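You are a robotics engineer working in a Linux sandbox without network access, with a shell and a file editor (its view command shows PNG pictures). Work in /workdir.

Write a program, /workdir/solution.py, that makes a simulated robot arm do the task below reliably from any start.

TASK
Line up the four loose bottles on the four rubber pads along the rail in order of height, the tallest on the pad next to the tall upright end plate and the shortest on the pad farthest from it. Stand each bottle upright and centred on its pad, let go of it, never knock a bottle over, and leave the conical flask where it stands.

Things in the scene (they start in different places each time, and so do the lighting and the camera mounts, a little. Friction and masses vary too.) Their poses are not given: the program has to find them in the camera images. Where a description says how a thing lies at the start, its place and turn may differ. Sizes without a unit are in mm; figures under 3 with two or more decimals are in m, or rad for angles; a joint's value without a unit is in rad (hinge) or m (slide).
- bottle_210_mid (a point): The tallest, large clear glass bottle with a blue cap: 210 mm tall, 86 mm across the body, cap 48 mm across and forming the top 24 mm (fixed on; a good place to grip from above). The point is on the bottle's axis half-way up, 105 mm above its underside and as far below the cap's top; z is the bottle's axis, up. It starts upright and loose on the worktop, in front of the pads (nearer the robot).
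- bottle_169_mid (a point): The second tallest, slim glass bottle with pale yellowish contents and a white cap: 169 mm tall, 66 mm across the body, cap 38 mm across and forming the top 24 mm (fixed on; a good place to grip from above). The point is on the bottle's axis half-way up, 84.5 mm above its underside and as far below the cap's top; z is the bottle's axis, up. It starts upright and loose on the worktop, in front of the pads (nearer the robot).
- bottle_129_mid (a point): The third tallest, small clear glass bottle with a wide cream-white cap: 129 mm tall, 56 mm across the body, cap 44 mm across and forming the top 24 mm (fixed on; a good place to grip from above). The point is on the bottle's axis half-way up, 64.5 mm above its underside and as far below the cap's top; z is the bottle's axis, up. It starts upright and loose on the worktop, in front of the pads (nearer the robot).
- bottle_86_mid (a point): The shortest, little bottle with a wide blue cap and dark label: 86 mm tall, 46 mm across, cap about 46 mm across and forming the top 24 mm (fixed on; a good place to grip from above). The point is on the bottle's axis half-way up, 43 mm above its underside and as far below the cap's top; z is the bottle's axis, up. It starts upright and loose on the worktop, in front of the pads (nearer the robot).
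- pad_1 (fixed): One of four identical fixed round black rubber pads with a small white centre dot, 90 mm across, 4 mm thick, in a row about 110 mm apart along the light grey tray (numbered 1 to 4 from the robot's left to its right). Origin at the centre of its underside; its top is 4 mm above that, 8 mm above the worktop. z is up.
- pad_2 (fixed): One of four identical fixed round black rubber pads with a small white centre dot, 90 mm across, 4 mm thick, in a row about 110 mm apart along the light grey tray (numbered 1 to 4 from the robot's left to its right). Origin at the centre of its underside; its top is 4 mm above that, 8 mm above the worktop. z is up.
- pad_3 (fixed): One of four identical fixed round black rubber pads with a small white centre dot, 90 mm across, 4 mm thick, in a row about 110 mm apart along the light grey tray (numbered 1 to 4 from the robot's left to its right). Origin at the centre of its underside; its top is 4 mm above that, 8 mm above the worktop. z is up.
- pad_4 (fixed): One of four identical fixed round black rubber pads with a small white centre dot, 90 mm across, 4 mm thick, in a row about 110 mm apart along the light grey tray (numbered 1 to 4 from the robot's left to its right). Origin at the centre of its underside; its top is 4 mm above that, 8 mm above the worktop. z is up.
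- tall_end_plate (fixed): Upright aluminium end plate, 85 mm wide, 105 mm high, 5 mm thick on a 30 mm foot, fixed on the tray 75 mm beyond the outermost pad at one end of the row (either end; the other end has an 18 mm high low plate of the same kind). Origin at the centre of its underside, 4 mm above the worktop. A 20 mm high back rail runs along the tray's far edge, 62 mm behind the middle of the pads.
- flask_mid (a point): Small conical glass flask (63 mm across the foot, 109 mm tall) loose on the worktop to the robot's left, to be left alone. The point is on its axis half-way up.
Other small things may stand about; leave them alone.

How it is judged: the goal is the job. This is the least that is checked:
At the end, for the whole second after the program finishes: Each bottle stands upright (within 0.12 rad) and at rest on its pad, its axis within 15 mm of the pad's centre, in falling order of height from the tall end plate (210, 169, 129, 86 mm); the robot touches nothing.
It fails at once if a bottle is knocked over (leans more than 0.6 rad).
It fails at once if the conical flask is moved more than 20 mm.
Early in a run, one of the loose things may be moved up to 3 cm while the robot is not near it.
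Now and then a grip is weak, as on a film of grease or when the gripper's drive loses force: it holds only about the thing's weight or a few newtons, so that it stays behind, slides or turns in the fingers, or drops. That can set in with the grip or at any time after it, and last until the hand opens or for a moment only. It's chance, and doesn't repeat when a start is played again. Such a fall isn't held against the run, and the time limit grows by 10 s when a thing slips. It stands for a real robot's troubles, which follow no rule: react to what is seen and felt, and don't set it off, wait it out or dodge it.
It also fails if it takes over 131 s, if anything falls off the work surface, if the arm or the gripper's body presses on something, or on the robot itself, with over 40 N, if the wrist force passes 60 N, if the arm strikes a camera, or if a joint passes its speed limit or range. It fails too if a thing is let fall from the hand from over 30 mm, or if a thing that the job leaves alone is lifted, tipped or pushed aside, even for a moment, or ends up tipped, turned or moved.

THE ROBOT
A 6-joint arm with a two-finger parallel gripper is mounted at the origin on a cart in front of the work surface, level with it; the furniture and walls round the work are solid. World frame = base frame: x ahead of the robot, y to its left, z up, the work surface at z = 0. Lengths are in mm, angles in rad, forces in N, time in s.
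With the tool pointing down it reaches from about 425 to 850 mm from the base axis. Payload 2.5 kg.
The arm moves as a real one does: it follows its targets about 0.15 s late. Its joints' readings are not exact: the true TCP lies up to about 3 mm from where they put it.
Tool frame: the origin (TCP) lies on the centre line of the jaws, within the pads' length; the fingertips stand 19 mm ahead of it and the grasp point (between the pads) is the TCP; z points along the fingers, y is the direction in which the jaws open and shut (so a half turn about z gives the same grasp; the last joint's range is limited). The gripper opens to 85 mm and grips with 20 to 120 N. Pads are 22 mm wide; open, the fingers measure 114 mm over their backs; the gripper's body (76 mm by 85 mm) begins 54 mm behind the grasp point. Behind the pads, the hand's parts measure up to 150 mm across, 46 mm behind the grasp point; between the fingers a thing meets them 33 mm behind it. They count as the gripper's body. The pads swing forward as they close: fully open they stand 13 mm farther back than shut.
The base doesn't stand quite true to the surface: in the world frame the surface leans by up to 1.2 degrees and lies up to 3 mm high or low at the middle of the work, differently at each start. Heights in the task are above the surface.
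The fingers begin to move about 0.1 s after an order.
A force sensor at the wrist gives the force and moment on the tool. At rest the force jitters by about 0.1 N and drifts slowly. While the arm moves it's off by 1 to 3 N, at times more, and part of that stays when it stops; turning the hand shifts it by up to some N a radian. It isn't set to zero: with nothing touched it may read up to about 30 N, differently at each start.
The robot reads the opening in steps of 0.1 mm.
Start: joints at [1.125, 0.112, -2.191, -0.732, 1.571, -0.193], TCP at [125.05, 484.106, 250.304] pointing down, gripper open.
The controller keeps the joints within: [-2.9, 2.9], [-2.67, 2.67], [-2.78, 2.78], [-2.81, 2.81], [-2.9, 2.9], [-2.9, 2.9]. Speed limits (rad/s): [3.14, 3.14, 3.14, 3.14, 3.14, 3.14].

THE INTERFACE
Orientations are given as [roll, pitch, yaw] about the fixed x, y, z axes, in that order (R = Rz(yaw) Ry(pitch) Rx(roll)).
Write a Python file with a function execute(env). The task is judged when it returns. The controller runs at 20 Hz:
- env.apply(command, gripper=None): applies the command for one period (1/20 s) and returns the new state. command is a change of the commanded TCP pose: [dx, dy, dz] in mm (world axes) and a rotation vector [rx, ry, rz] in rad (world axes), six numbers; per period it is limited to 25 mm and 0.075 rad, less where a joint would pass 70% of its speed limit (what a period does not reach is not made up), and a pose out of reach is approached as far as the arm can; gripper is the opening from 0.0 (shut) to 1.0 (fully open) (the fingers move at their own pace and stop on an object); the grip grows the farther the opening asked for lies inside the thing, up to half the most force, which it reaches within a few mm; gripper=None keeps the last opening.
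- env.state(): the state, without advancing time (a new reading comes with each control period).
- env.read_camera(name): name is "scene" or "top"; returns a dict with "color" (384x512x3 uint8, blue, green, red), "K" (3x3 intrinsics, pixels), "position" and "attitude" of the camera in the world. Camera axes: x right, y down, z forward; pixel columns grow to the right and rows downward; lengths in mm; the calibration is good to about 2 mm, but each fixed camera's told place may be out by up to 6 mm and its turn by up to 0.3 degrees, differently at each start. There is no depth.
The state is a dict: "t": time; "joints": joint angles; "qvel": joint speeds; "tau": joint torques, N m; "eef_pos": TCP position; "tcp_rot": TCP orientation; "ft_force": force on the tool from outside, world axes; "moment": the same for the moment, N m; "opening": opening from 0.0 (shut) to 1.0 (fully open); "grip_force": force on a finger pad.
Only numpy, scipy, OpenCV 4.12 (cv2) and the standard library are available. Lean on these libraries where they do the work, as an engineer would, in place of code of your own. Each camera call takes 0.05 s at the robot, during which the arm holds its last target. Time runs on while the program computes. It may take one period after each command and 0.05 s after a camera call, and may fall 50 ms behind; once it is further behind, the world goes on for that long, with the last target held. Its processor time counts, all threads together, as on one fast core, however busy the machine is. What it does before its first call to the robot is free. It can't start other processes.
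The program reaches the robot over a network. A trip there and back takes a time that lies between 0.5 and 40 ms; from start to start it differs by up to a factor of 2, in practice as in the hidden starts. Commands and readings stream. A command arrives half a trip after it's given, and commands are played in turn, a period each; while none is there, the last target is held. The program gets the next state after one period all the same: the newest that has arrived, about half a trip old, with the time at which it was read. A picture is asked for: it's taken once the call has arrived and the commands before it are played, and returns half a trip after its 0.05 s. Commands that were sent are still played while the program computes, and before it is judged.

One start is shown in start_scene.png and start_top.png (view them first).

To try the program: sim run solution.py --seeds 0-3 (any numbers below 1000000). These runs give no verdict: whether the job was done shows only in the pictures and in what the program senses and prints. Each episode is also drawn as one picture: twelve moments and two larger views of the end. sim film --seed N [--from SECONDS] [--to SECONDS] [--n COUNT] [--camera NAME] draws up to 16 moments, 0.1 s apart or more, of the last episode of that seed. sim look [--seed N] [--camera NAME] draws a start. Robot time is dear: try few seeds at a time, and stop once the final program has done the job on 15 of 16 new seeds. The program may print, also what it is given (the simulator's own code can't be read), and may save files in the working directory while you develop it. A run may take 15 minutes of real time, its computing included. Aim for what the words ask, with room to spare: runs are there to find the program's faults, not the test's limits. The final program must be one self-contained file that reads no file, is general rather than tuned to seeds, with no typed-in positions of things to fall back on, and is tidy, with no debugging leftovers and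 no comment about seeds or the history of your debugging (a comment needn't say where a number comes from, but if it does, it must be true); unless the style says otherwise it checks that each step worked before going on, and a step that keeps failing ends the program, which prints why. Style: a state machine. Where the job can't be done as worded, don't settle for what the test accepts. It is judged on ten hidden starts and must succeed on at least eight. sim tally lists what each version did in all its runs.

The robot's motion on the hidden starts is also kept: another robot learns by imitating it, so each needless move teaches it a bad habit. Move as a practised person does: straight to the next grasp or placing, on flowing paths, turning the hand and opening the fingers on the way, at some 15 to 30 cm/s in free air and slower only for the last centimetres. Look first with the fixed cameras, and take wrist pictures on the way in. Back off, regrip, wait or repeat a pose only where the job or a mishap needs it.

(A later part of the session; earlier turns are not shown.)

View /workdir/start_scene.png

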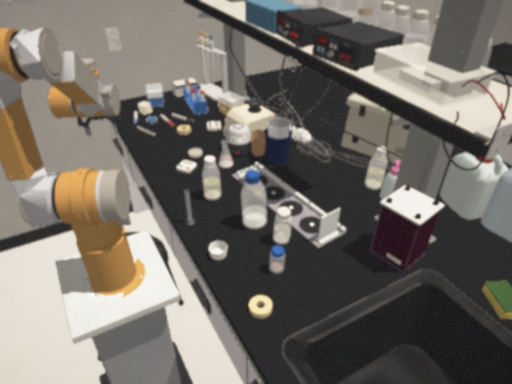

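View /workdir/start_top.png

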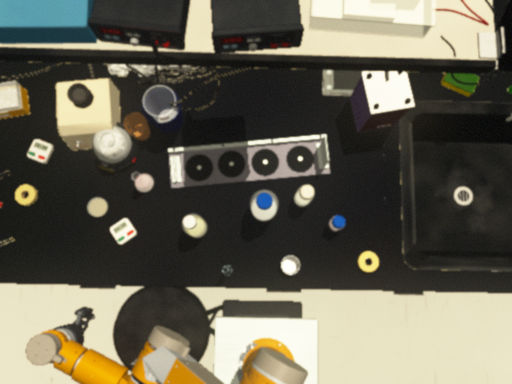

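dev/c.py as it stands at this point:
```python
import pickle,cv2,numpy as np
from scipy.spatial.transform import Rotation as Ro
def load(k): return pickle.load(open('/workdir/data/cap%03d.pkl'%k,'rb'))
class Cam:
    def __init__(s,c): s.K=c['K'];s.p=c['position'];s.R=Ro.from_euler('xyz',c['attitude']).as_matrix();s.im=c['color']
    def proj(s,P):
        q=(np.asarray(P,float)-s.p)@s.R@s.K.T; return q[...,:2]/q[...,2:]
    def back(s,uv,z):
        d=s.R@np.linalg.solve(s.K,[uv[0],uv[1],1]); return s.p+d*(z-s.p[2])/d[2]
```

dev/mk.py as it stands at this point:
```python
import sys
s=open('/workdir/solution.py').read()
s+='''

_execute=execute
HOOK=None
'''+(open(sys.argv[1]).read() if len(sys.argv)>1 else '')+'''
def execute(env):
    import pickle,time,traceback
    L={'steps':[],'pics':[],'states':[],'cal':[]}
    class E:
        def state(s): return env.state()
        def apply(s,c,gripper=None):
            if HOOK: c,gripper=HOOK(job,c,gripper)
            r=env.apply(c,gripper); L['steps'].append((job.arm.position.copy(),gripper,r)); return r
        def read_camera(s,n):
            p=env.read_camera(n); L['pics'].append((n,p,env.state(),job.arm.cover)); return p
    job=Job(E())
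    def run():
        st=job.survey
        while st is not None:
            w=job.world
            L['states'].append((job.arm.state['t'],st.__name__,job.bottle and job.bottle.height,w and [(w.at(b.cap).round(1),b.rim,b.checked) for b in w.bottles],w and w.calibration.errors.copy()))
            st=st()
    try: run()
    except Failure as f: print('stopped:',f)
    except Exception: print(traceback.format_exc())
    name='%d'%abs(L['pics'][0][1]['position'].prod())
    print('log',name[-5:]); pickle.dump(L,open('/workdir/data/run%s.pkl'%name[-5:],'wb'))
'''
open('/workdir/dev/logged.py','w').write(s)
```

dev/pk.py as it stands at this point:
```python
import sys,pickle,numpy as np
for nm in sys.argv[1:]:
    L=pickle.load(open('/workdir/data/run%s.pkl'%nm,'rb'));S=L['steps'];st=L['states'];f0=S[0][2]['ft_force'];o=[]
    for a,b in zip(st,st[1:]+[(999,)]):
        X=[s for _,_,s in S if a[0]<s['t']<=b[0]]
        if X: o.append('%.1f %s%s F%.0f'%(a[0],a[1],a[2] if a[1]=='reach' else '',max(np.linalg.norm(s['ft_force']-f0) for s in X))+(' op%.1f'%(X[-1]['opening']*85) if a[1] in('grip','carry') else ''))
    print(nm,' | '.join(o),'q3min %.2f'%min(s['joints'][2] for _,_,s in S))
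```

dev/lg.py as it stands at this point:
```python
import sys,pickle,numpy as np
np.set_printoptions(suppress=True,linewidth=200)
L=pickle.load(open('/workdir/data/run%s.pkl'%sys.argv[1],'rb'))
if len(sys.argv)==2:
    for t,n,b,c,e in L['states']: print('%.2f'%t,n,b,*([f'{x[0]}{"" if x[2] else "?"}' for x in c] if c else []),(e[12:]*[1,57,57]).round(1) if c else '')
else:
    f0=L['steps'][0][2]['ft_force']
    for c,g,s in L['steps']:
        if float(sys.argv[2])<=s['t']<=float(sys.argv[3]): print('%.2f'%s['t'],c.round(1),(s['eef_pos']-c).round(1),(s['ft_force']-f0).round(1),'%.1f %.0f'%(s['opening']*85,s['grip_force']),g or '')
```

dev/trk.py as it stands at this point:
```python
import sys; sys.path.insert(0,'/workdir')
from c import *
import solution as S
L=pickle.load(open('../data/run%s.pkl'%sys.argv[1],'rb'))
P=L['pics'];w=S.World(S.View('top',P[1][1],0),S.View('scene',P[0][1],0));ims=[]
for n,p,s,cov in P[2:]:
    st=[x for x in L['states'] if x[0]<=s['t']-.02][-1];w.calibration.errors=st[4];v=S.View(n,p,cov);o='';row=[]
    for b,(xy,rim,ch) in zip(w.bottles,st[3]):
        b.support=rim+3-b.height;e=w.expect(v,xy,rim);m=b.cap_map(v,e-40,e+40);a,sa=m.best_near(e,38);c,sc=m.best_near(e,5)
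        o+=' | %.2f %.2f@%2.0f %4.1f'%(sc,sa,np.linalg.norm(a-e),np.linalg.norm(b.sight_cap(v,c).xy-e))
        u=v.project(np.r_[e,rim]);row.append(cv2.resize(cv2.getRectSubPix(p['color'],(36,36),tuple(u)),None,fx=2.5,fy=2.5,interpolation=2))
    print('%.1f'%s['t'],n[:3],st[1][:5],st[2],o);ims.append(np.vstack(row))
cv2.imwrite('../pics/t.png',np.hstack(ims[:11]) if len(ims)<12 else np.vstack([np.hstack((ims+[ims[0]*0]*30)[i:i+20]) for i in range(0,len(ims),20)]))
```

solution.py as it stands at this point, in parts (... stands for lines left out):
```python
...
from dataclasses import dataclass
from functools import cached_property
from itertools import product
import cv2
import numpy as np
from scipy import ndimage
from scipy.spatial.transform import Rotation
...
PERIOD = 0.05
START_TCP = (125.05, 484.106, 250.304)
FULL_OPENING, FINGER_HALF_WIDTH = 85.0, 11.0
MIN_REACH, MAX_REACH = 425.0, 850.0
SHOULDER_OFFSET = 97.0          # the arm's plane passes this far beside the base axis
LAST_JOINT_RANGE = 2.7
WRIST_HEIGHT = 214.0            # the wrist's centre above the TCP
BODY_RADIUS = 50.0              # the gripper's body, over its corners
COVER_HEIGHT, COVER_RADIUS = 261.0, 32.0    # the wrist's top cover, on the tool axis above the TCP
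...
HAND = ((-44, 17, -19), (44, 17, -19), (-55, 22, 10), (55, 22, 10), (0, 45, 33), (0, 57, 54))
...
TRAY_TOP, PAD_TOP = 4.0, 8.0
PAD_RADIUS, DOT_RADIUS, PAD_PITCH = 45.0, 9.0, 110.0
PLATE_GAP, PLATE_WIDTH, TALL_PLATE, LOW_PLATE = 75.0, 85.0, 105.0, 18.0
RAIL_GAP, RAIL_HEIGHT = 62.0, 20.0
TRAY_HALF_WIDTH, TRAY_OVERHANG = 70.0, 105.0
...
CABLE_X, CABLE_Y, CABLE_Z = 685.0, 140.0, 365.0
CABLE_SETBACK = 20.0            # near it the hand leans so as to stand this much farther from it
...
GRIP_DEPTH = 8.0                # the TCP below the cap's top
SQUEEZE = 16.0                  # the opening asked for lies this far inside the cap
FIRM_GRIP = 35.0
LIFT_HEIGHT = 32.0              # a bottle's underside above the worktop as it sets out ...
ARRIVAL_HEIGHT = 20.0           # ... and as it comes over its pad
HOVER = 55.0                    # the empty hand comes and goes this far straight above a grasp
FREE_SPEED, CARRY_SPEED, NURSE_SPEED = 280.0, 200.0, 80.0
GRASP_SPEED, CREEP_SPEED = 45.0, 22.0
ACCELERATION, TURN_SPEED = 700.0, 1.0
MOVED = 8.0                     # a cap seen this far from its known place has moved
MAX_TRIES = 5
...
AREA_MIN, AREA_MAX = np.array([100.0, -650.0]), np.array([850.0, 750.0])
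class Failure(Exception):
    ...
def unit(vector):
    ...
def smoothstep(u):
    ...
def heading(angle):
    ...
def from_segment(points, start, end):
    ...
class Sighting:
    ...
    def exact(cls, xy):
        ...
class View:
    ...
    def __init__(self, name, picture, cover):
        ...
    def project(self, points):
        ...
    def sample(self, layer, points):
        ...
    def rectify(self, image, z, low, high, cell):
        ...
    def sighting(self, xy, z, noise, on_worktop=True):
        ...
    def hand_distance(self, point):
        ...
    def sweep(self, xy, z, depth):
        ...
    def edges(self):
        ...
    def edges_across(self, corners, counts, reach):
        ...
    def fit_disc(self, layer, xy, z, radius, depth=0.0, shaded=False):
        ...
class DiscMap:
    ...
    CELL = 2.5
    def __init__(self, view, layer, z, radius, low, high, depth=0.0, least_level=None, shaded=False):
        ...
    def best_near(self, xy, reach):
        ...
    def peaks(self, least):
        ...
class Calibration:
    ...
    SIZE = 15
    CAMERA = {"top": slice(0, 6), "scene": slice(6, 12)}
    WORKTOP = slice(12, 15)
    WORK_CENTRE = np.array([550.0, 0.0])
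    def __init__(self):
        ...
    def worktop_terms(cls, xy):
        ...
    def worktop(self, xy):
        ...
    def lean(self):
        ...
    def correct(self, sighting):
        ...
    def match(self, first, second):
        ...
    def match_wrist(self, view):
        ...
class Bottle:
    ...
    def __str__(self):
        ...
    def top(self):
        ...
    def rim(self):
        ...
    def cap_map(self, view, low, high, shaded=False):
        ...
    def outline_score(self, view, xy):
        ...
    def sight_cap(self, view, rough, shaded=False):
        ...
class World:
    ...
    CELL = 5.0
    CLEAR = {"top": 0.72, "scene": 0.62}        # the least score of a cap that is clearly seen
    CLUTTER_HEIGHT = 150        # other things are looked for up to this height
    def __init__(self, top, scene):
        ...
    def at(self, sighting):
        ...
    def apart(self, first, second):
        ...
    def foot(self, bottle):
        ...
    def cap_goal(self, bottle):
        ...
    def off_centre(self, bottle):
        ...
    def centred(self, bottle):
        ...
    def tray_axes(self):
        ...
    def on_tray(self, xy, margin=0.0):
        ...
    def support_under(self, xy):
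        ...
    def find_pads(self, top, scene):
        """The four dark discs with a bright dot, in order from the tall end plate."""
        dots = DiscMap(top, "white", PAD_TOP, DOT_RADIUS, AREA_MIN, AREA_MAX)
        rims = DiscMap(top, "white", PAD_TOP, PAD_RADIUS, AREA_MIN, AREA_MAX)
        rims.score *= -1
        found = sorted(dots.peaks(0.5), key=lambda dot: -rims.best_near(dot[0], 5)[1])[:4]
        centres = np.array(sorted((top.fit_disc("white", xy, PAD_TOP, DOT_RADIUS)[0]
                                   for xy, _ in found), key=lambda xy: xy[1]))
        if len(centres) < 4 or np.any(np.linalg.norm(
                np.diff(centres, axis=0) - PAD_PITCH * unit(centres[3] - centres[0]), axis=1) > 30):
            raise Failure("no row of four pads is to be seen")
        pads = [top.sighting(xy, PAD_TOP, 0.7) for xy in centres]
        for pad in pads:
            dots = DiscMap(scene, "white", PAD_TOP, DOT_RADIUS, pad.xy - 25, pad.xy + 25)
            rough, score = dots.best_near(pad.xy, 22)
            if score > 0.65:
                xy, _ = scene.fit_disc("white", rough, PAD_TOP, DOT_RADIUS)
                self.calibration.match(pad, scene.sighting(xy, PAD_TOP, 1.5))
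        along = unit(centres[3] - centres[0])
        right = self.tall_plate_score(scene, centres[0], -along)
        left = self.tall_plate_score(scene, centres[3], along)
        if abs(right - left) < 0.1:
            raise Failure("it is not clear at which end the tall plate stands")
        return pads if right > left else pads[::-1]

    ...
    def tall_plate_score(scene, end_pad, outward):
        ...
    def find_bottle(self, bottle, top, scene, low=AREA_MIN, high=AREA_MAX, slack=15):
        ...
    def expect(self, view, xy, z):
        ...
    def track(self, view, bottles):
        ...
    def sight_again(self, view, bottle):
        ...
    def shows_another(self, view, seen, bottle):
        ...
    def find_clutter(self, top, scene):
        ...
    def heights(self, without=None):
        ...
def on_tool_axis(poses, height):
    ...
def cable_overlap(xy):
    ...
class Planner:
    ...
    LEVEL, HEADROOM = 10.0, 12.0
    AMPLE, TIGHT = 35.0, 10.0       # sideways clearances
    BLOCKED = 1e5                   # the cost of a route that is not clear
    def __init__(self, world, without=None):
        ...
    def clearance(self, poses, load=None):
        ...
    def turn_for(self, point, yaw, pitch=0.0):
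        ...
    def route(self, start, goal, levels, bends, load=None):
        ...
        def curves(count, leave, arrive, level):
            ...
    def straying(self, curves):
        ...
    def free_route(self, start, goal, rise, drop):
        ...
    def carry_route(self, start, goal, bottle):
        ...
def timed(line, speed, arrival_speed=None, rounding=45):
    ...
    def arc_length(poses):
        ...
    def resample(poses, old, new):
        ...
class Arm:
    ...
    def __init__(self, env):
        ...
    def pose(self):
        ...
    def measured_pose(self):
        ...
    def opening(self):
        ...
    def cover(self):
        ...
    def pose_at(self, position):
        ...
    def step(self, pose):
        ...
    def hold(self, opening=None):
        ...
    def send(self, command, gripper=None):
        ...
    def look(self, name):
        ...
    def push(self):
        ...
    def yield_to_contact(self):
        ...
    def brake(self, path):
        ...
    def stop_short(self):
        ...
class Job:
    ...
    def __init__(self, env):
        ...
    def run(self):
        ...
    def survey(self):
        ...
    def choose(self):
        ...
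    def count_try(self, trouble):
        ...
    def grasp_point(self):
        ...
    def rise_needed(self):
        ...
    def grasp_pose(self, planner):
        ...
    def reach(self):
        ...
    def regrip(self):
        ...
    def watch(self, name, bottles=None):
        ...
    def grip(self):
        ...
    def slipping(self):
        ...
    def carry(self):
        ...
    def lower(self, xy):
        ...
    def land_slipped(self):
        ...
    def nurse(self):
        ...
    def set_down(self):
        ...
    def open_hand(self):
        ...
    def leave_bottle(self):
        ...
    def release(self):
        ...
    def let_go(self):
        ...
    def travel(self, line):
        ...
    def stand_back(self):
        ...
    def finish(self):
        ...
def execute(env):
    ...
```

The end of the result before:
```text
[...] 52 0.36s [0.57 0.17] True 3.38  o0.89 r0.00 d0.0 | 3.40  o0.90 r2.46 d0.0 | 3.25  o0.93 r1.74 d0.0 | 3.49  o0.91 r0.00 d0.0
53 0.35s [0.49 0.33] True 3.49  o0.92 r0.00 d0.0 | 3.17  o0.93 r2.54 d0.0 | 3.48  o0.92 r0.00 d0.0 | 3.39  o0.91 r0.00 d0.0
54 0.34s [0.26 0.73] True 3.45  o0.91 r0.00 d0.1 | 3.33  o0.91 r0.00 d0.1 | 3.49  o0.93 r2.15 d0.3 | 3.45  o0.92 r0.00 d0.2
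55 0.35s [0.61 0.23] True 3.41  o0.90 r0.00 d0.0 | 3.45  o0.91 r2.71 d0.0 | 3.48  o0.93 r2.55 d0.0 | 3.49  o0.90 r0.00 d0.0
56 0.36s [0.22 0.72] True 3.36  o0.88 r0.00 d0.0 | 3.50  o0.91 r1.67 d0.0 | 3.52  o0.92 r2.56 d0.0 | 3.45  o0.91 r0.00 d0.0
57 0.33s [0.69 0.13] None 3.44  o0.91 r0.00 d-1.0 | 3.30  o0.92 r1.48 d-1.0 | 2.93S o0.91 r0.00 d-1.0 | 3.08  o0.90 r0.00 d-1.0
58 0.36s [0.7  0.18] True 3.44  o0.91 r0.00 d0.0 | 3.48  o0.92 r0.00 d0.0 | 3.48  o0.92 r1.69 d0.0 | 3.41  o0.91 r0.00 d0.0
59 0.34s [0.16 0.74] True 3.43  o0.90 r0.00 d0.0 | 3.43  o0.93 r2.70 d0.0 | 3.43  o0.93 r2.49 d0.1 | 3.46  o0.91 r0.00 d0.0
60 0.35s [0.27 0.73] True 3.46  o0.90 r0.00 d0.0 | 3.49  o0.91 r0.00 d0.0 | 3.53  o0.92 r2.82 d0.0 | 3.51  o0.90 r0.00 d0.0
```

```bash
cd /workdir/dev && cp ../pics/t.png ../pics/t2.png && cat > pl.py <<'E'
import sys,time; sys.path.insert(0,'/workdir')
from c import load,pickle,cv2,np
import solution as S,v10
ims=[]
for k in (53,35,41,43,18):
    d=load(k);top,sc=S.View('top',d['top'][0],np.zeros(3)),S.View('scene',d['scene'][0],np.zeros(3))
    w=S.World(top,sc);p=[x.xy for x in w.pads];a=S.unit(p[3]-p[0]);s0=v10.View('scene',d['scene'][0],0)
    print(k,v10.World.tall_plate_score(s0,p[0],-a),v10.World.tall_plate_score(s0,p[3],a))
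    col=[]
    for v in(sc,top):
        u=v.project(np.r_[(p[0]+p[3])/2,30]);col.append(cv2.resize(cv2.getRectSubPix(d[v.name][0]['color'],(190,140),tuple(u)),None,fx=2,fy=2,interpolation=2))
    ims.append(np.vstack(col))
cv2.imwrite('../pics/t.png',np.hstack(ims))
E
python3 pl.py
```

View /workdir/pics/t.png

View /workdir/pics/t2.png

```text
53 0.49806838852243435 0.2994009695296349
35 0.6927922401990321 0.35969631428517196
41 0.7713824302337309 0.3325174713373967
43 0.5078542226140201 0.13262508038277385
18 0.5290972227150127 0.10675696272014519
```

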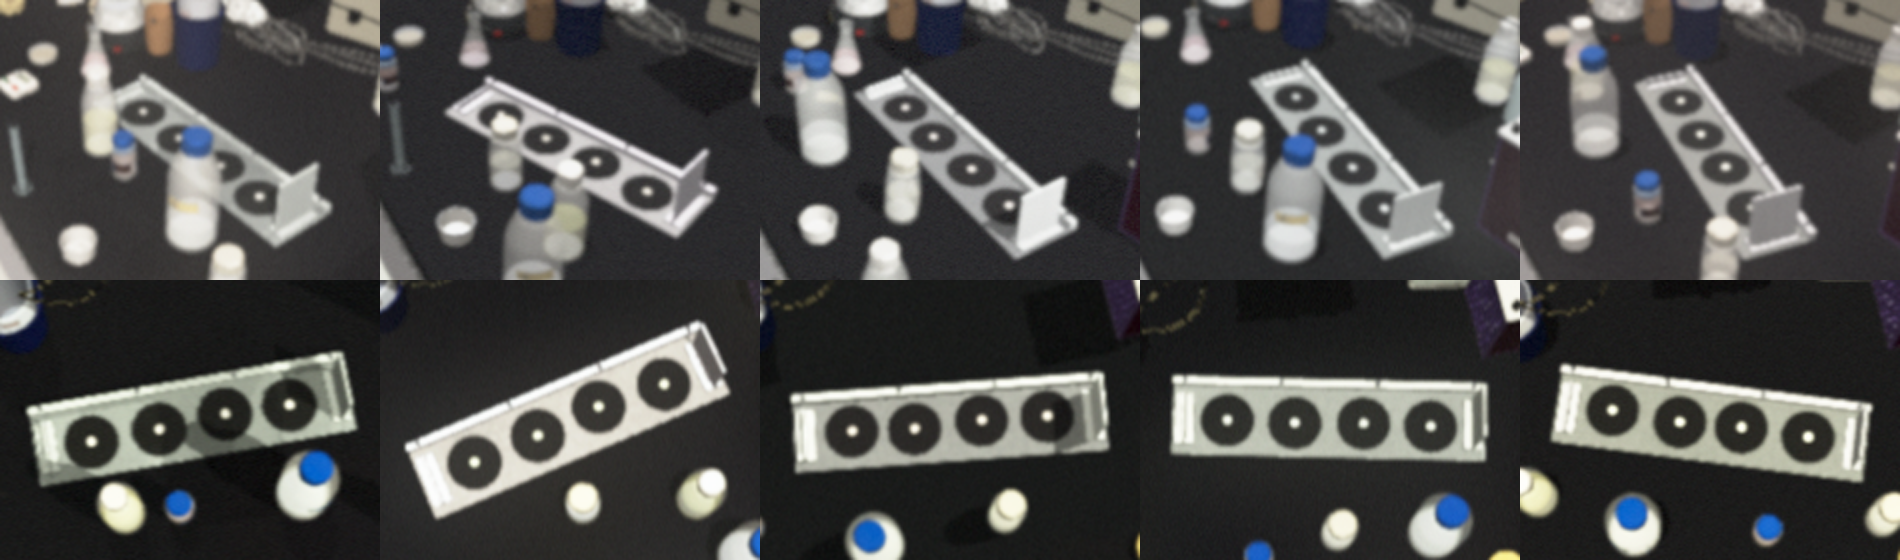

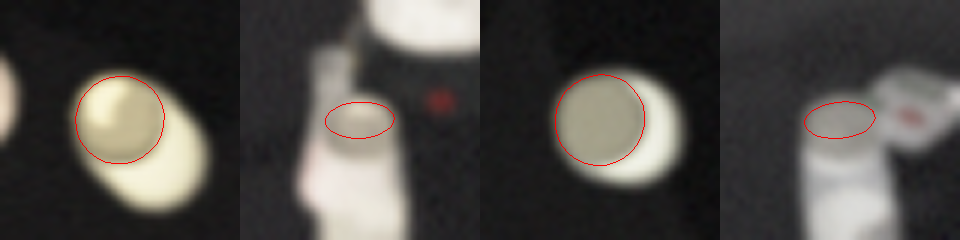

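```bash
cd /workdir && sed -i 's/if abs(right - left) < 0.1:/if abs(right - left) < 0.05:/' solution.py && python3 dev/mk.py && sim run dev/logged.py --seeds 109-111 | tee /tmp/o
```

```text
seed 109: ran (28.39 s, 0.52 s of it while the program computed)
  peaks (forces smoothed over 0.04 s; joint_speed as a share of its limit): {'wrist_N': 20.14, 'joint_speed': 0.26}
  printed:
    done; the bottles are seen 4.0, 4.5, 2.9, 0.9 mm off their pads' centres
    log 89005
seed 110: ran (29.29 s, 0.5 s of it while the program computed)
  peaks (forces smoothed over 0.04 s; joint_speed as a share of its limit): {'wrist_N': 42.24, 'joint_speed': 0.25}
  printed:
    done; the bottles are seen 2.0, 3.3, 2.5, 1.4 mm off their pads' centres
    log 15507
seed 111: ran (34.28 s, 0.51 s of it while the program computed)
  peaks (forces smoothed over 0.04 s; joint_speed as a share of its limit): {'wrist_N': 22.46, 'joint_speed': 0.33}
  printed:
    the 129 mm bottle: the hand touched something on the way in (t = 32.9 s)
    stopped: the hand met something while it withdrew
    log 82800
seed 109 drawn, picture: /workdir/pics/film_96_109.png
seed 110 drawn, picture: /workdir/pics/film_96_110.png
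seed 111 drawn, picture: /workdir/pics/film_96_111.png
3 run
```

```bash
cd /workdir/dev && python3 pk.py 15507; python3 lg.py 82800; python3 trk.py 82800; cp ../pics/t.png ../pics/t2.png; python3 trk.py 89005
```

View /workdir/pics/film_96_111.png

View /workdir/pics/t2.png

View /workdir/pics/t.png

```text
15507 0.1 reach210 F3 | 3.2 grip F4 op45.9 | 3.8 carry F10 op45.7 | 6.1 release F15 | 6.4 reach169 F4 | 9.2 grip F3 op37.0 | 9.8 carry F10 op36.9 | 12.4 release F16 | 12.7 reach129 F3 | 15.4 grip F5 op43.6 | 16.0 carry F17 op43.5 | 19.2 release F25 | 19.5 reach86 F5 | 21.7 grip F11 op41.8 | 22.4 carry F37 op41.8 | 24.4 release F47 | 24.7 finish F1 | 25.5 stand_back F3 q3min -2.51
0.00 survey None 
0.12 choose None [ 404.9 -200.7] [459.9 -48.6] [508.8 278.5] [ 497.4 -245.3] [ 1.2 -0.  -0.4]
0.12 reach 210 [ 404.9 -200.7] [459.9 -48.6] [508.8 278.5] [ 497.4 -245.3] [ 1.2 -0.  -0.4]
4.52 grip 210 [ 406.5 -199.1] [461.5 -46.8] [510.4 280.2] [ 499.2 -243.6] [ 0.9 -0.  -0.3]
5.05 carry 210 [ 406.6 -199.2] [461.6 -46.8] [511.2 282.3] [ 524.  -250.8] [ 0.9 -0.  -0.3]
7.70 release 210 [ 406.6 -199.2] [461.6 -46.8] [511.2 282.3] [ 524.  -250.8] [ 0.9 -0.  -0.3]
7.98 choose 210 [ 647.  -198.1]? [463.2 -45.1] [512.4 283.4] [ 526.9 -251.8] [ 0.9 -0.1 -0.4]
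7.98 reach 169 [ 647.  -198.1]? [463.2 -45.1] [512.4 283.4] [ 526.9 -251.8] [ 0.9 -0.1 -0.4]
10.40 grip 169 [ 647.  -198.1]? [463.3 -45.2] [512.4 283.4] [ 526.9 -251.8] [ 0.9 -0.1 -0.4]
10.98 carry 169 [ 649.2 -196.5] [463.  -45.1] [512.  283.8] [ 524.9 -250.9] [ 0.9 -0.1 -0.4]
13.18 release 169 [ 649.2 -196.5] [463.  -45.1] [512.  283.8] [ 524.9 -250.9] [ 0.9 -0.1 -0.4]
13.47 choose 169 [ 649.6 -197.1] [648.8 -88.9]? [511.8 283.8] [ 525.1 -250. ] [ 0.8 -0.1 -0.4]
13.47 reach 129 [ 649.6 -197.1] [648.8 -88.9]? [511.8 283.8] [ 525.1 -250. ] [ 0.8 -0.1 -0.4]
16.33 grip 129 [ 649.6 -197.1] [648.8 -88.9]? [511.8 283.8] [ 525.1 -250. ] [ 0.8 -0.1 -0.4]
16.87 carry 129 [ 649.  -196.5] [649.2 -87.9] [510.8 284.5] [ 524.9 -250.1] [ 0.8 -0.1 -0.4]
19.67 release 129 [ 649.  -196.5] [649.2 -87.9] [510.8 284.5] [ 524.9 -250.1] [ 0.8 -0.1 -0.4]
19.95 choose 129 [ 649.6 -196.8] [650.5 -89.5] [654.1  20.1]? [ 524.6 -250.3] [ 0.8 -0.1 -0.4]
19.95 reach 86 [ 649.6 -196.8] [650.5 -89.5] [654.1  20.1]? [ 524.6 -250.3] [ 0.8 -0.1 -0.4]
22.97 grip 86 [ 649.6 -196.8] [650.5 -89.5] [654.1  20.1]? [ 524.6 -250.3] [ 0.8 -0.1 -0.4]
23.55 carry 86 [ 649.2 -197. ] [650.4 -89.4] [654.1  20.1]? [ 524.5 -250.3] [ 0.8 -0.1 -0.4]
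27.35 release 86 [ 649.2 -197. ] [650.4 -89.4] [654.1  20.1]? [ 524.5 -250.3] [ 0.8 -0.1 -0.4]
27.63 choose 86 [ 648.9 -195.9] [648.2 -88.8] [654.1  20.1]? [661.7 130.3]? [ 0.8 -0.1 -0.4]
27.63 finish 86 [ 648.9 -195.9] [648.2 -88.8] [654.1  20.1]? [661.7 130.3]? [ 0.8 -0.1 -0.4]
28.45 choose 86 [ 648.9 -195.9] [648. -89.] [654.1  20.1]? [665.3 130.1] [ 0.8 -0.1 -0.4]
28.45 finish 86 [ 648.9 -195.9] [648. -89.] [654.1  20.1]? [665.3 130.1] [ 0.8 -0.1 -0.4]
28.45 stand_back 129 [ 648.9 -195.9] [648. -89.] [654.1  20.1]? [665.3 130.1] [ 0.8 -0.1 -0.4]
30.18 choose 129 [ 649.  -196.4] [648. -89.] [668.7 -28.9] [664.6 129.6] [ 0.8 -0.1 -0.4]
30.18 reach 129 [ 649.  -196.4] [648. -89.] [668.7 -28.9] [664.6 129.6] [ 0.8 -0.1 -0.4]
32.92 stand_back 129 [ 649.  -196.4] [648. -89.] [668.7 -28.9] [664.6 129.6] [ 0.8 -0.1 -0.4]
3.2 sce reach 210  | 0.80 0.80@ 0  0.8 | 0.74 0.74@ 0  0.4 | 0.52 0.52@ 2  2.7 | 0.18 0.80@24 16.4
3.9 sce reach 210  | 0.77 0.77@ 4  0.5 | 0.70 0.70@ 2  2.8 | 0.68 0.68@ 2  2.6 | 0.21 0.80@24 14.1
4.1 top reach 210  | -0.00 0.00@53  3.0 | 0.70 0.70@ 2  2.4 | 0.75 0.75@ 4  2.3 | 0.10 0.87@26  5.6
4.8 top grip 210  | -0.00 0.00@53  6.5 | 0.67 0.67@ 2  3.1 | 0.75 0.75@ 4  2.2 | 0.08 0.89@26 14.5
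5.0 sce grip 210  | 0.72 0.72@ 4  2.4 | -0.00 0.00@53 10.7 | 0.00 0.29@34  8.3 | 0.20 0.80@24 11.1
7.8 sce relea 210  | 0.00 -0.00@53  6.4 | 0.74 0.74@ 3  1.3 | 0.64 0.64@ 6  8.2 | 0.80 0.80@ 2  3.9
7.9 top relea 210  | 0.00 -0.00@53  7.1 | 0.70 0.70@ 2  2.6 | 0.75 0.75@ 2  0.2 | 0.84 0.84@ 2  2.0
9.1 sce reach 169  | 0.80 0.80@ 4  3.2 | 0.74 0.74@ 0  0.1 | -0.00 0.42@50 17.8 | 0.80 0.80@ 5  5.8
10.7 top grip 169  | 0.86 0.86@ 2  2.8 | 0.00 -0.00@53 15.5 | 0.75 0.75@ 2  0.1 | 0.88 0.88@ 2  1.9
11.0 sce grip 169  | 0.81 0.81@ 4  3.6 | 0.67 0.67@ 4  2.7 | 0.68 0.68@ 4  6.5 | 0.79 0.79@ 5  5.9
13.3 sce relea 169  | 0.81 0.81@ 3  1.7 | 0.00 0.42@39  8.3 | 0.39 0.56@18 13.3 | 0.79 0.79@ 5  4.3
13.4 top relea 169  | 0.83 0.83@ 2  1.3 | 0.00 -0.00@53 11.5 | 0.75 0.75@ 2  0.1 | 0.89 0.89@ 0  0.9
15.1 sce reach 129  | 0.81 0.81@ 3  3.3 | 0.73 0.73@ 0  0.4 | 0.68 0.68@ 2  2.6 | 0.79 0.79@ 5  4.1
16.6 top grip 129  | 0.86 0.86@ 0  0.5 | 0.68 0.68@ 0  0.9 | -0.00 0.42@34 13.9 | 0.89 0.89@ 0  0.3
16.9 sce grip 129  | 0.81 0.81@ 4  4.0 | 0.73 0.73@ 0  0.9 | 0.62 0.63@ 8  4.7 | 0.79 0.79@ 5  4.4
19.8 sce relea 129  | 0.81 0.81@ 4  2.5 | 0.68 0.68@ 4  1.9 | -0.00 0.47@46 12.6 | 0.80 0.80@ 5  5.1
19.9 top relea 129  | 0.86 0.86@ 0  0.5 | 0.36 0.59@42  3.8 | 0.00 -0.00@53  7.6 | 0.89 0.89@ 0  0.2
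21.5 sce reach 86  | 0.81 0.81@ 4  3.3 | 0.71 0.71@ 0  1.0 | 0.00 -0.00@53  7.3 | 0.80 0.80@ 5  4.1
23.2 top grip 86  | 0.84 0.84@ 0  0.3 | 0.56 0.56@ 4  2.5 | 0.27 0.54@38  3.6 | -0.00 -0.00@53  3.9
23.6 sce grip 86  | 0.81 0.81@ 2  1.7 | 0.18 0.43@33 14.6 | 0.00 0.48@40  4.4 | 0.72 0.72@ 0  0.8
27.5 sce relea 86  | 0.81 0.81@ 4  2.5 | 0.73 0.73@ 2  2.1 | 0.00 0.27@44  5.5 | -0.00 -0.00@53 10.8
27.5 top relea 86  | 0.86 0.86@ 0  0.9 | 0.68 0.68@ 2  1.6 | 0.09 0.54@38  4.7 | 0.00 -0.00@53  9.1
28.4 sce finis 86  | 0.81 0.81@ 2  2.2 | 0.73 0.73@ 0  0.2 | 0.00 0.38@38  4.9 | 0.73 0.73@ 4  3.7
30.1 sce stand 129  | 0.81 0.81@ 2  2.5 | 0.73 0.73@ 0  0.1 | 0.00 0.33@45  5.7 | 0.72 0.72@ 0  1.2
30.2 top stand 129  | 0.86 0.86@ 0  0.4 | 0.68 0.68@ 0  0.6 | 0.05 0.53@38  4.2 | 0.82 0.82@ 0  0.8
31.6 sce reach 129  | 0.81 0.81@ 3  2.9 | 0.73 0.73@ 0  0.6 | 0.04 0.75@22 18.2 | 0.73 0.73@ 0  1.7
2.4 sce reach 210  | 0.73 0.73@ 4  4.5 | 0.76 0.76@ 2  2.6 | 0.86 0.86@ 0  1.2 | 0.78 0.78@ 2  2.9
3.1 sce reach 210  | 0.68 0.68@ 2  5.0 | 0.33 0.53@18  2.7 | -0.00 0.77@26  7.9 | 0.78 0.78@ 2  3.6
3.3 top reach 210  | 0.00 0.00@53  7.1 | 0.79 0.79@ 0  0.1 | -0.00 0.86@31  2.5 | 0.89 0.89@ 0  0.8
4.0 top grip 210  | 0.00 0.00@53  7.1 | 0.79 0.79@ 0  0.0 | -0.00 0.86@31  4.0 | 0.89 0.89@ 0  0.7
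4.2 sce grip 210  | 0.69 0.69@ 2  3.2 | 0.35 0.52@15  6.1 | -0.00 0.77@26  8.9 | 0.78 0.78@ 2  2.7
6.7 sce relea 210  | -0.00 0.00@53  6.5 | 0.75 0.75@ 0  1.7 | 0.76 0.76@ 4  2.6 | 0.77 0.77@ 2  3.3
6.8 top relea 210  | 0.00 0.00@53  5.8 | -0.00 0.00@53 10.5 | 0.86 0.86@ 0  0.1 | 0.89 0.89@ 0  0.0
7.0 sce reach 169  | 0.65 0.65@ 7  6.6 | 0.75 0.75@ 0  1.9 | 0.76 0.76@ 2  2.5 | 0.78 0.78@ 2  3.5
9.4 top grip 169  | 0.87 0.87@ 2  2.2 | -0.00 0.36@20  8.4 | 0.86 0.86@ 2  0.2 | 0.89 0.89@ 0  0.4
9.7 sce grip 169  | 0.72 0.72@ 4  4.2 | 0.00 0.00@53  4.9 | 0.76 0.76@ 4  2.6 | 0.77 0.77@ 4  2.9
12.0 sce relea 169  | 0.57 0.57@ 7  8.5 | 0.00 0.68@35 15.3 | 0.76 0.76@ 2  2.1 | 0.78 0.78@ 2  3.3
12.1 top relea 169  | 0.87 0.87@ 0  0.2 | -0.00 -0.00@53  6.0 | 0.86 0.86@ 2  0.2 | 0.89 0.89@ 0  0.4
13.8 sce reach 129  | -0.00 -0.00@53  7.1 | 0.80 0.80@ 4  5.3 | 0.84 0.84@ 4  2.2 | 0.76 0.76@ 2  2.0
15.3 top grip 129  | 0.87 0.87@ 0  0.2 | 0.56 0.56@ 4  4.3 | 0.00 0.12@38  6.9 | 0.89 0.89@ 0  0.4
15.6 sce grip 129  | 0.72 0.72@ 6  2.5 | 0.80 0.80@ 6  5.7 | 0.00 0.45@29  0.8 | 0.78 0.78@ 4  3.2
18.4 sce relea 129  | -0.00 -0.00@53  7.1 | 0.81 0.81@ 0  0.5 | -0.00 0.49@32 10.9 | 0.78 0.78@ 2  2.5
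18.5 top relea 129  | 0.87 0.87@ 0  0.4 | 0.55 0.55@ 2  1.7 | 0.00 -0.00@53  6.8 | 0.44 0.44@ 2  1.1
19.6 sce reach 86  | 0.00 0.00@53  4.1 | 0.66 0.66@ 9  6.9 | 0.81 0.81@ 0  1.7 | 0.78 0.78@ 2  3.5
21.2 top grip 86  | 0.87 0.87@ 0  0.3 | 0.56 0.56@ 2  1.5 | 0.52 0.60@25  2.3 | -0.00 -0.00@53  7.1
21.5 sce grip 86  | 0.72 0.72@ 6  3.9 | 0.77 0.77@ 4  4.0 | 0.83 0.83@ 2  2.8 | 0.72 0.72@ 0  0.9
23.9 sce relea 86  | 0.71 0.71@ 6  5.9 | 0.00 0.27@39  2.1 | 0.84 0.84@ 2  2.5 | 0.00 0.00@53  5.8
23.9 top relea 86  | 0.87 0.87@ 0  0.4 | 0.56 0.56@ 2  1.6 | 0.52 0.60@23  2.2 | -0.00 -0.00@53  7.1
24.8 sce finis 86  | -0.00 -0.00@53  9.9 | 0.80 0.80@ 0  0.4 | 0.30 0.39@21  3.4 | 0.59 0.59@ 2  3.7
27.0 sce stand 129  | 0.71 0.71@ 6  5.1 | 0.80 0.80@ 0  0.1 | 0.83 0.83@ 2  2.8 | 0.72 0.72@ 2  2.8
27.0 top stand 129  | 0.87 0.87@ 0  0.3 | 0.56 0.56@ 2  1.8 | 0.52 0.60@23  2.3 | 0.87 0.87@ 0  0.6
```

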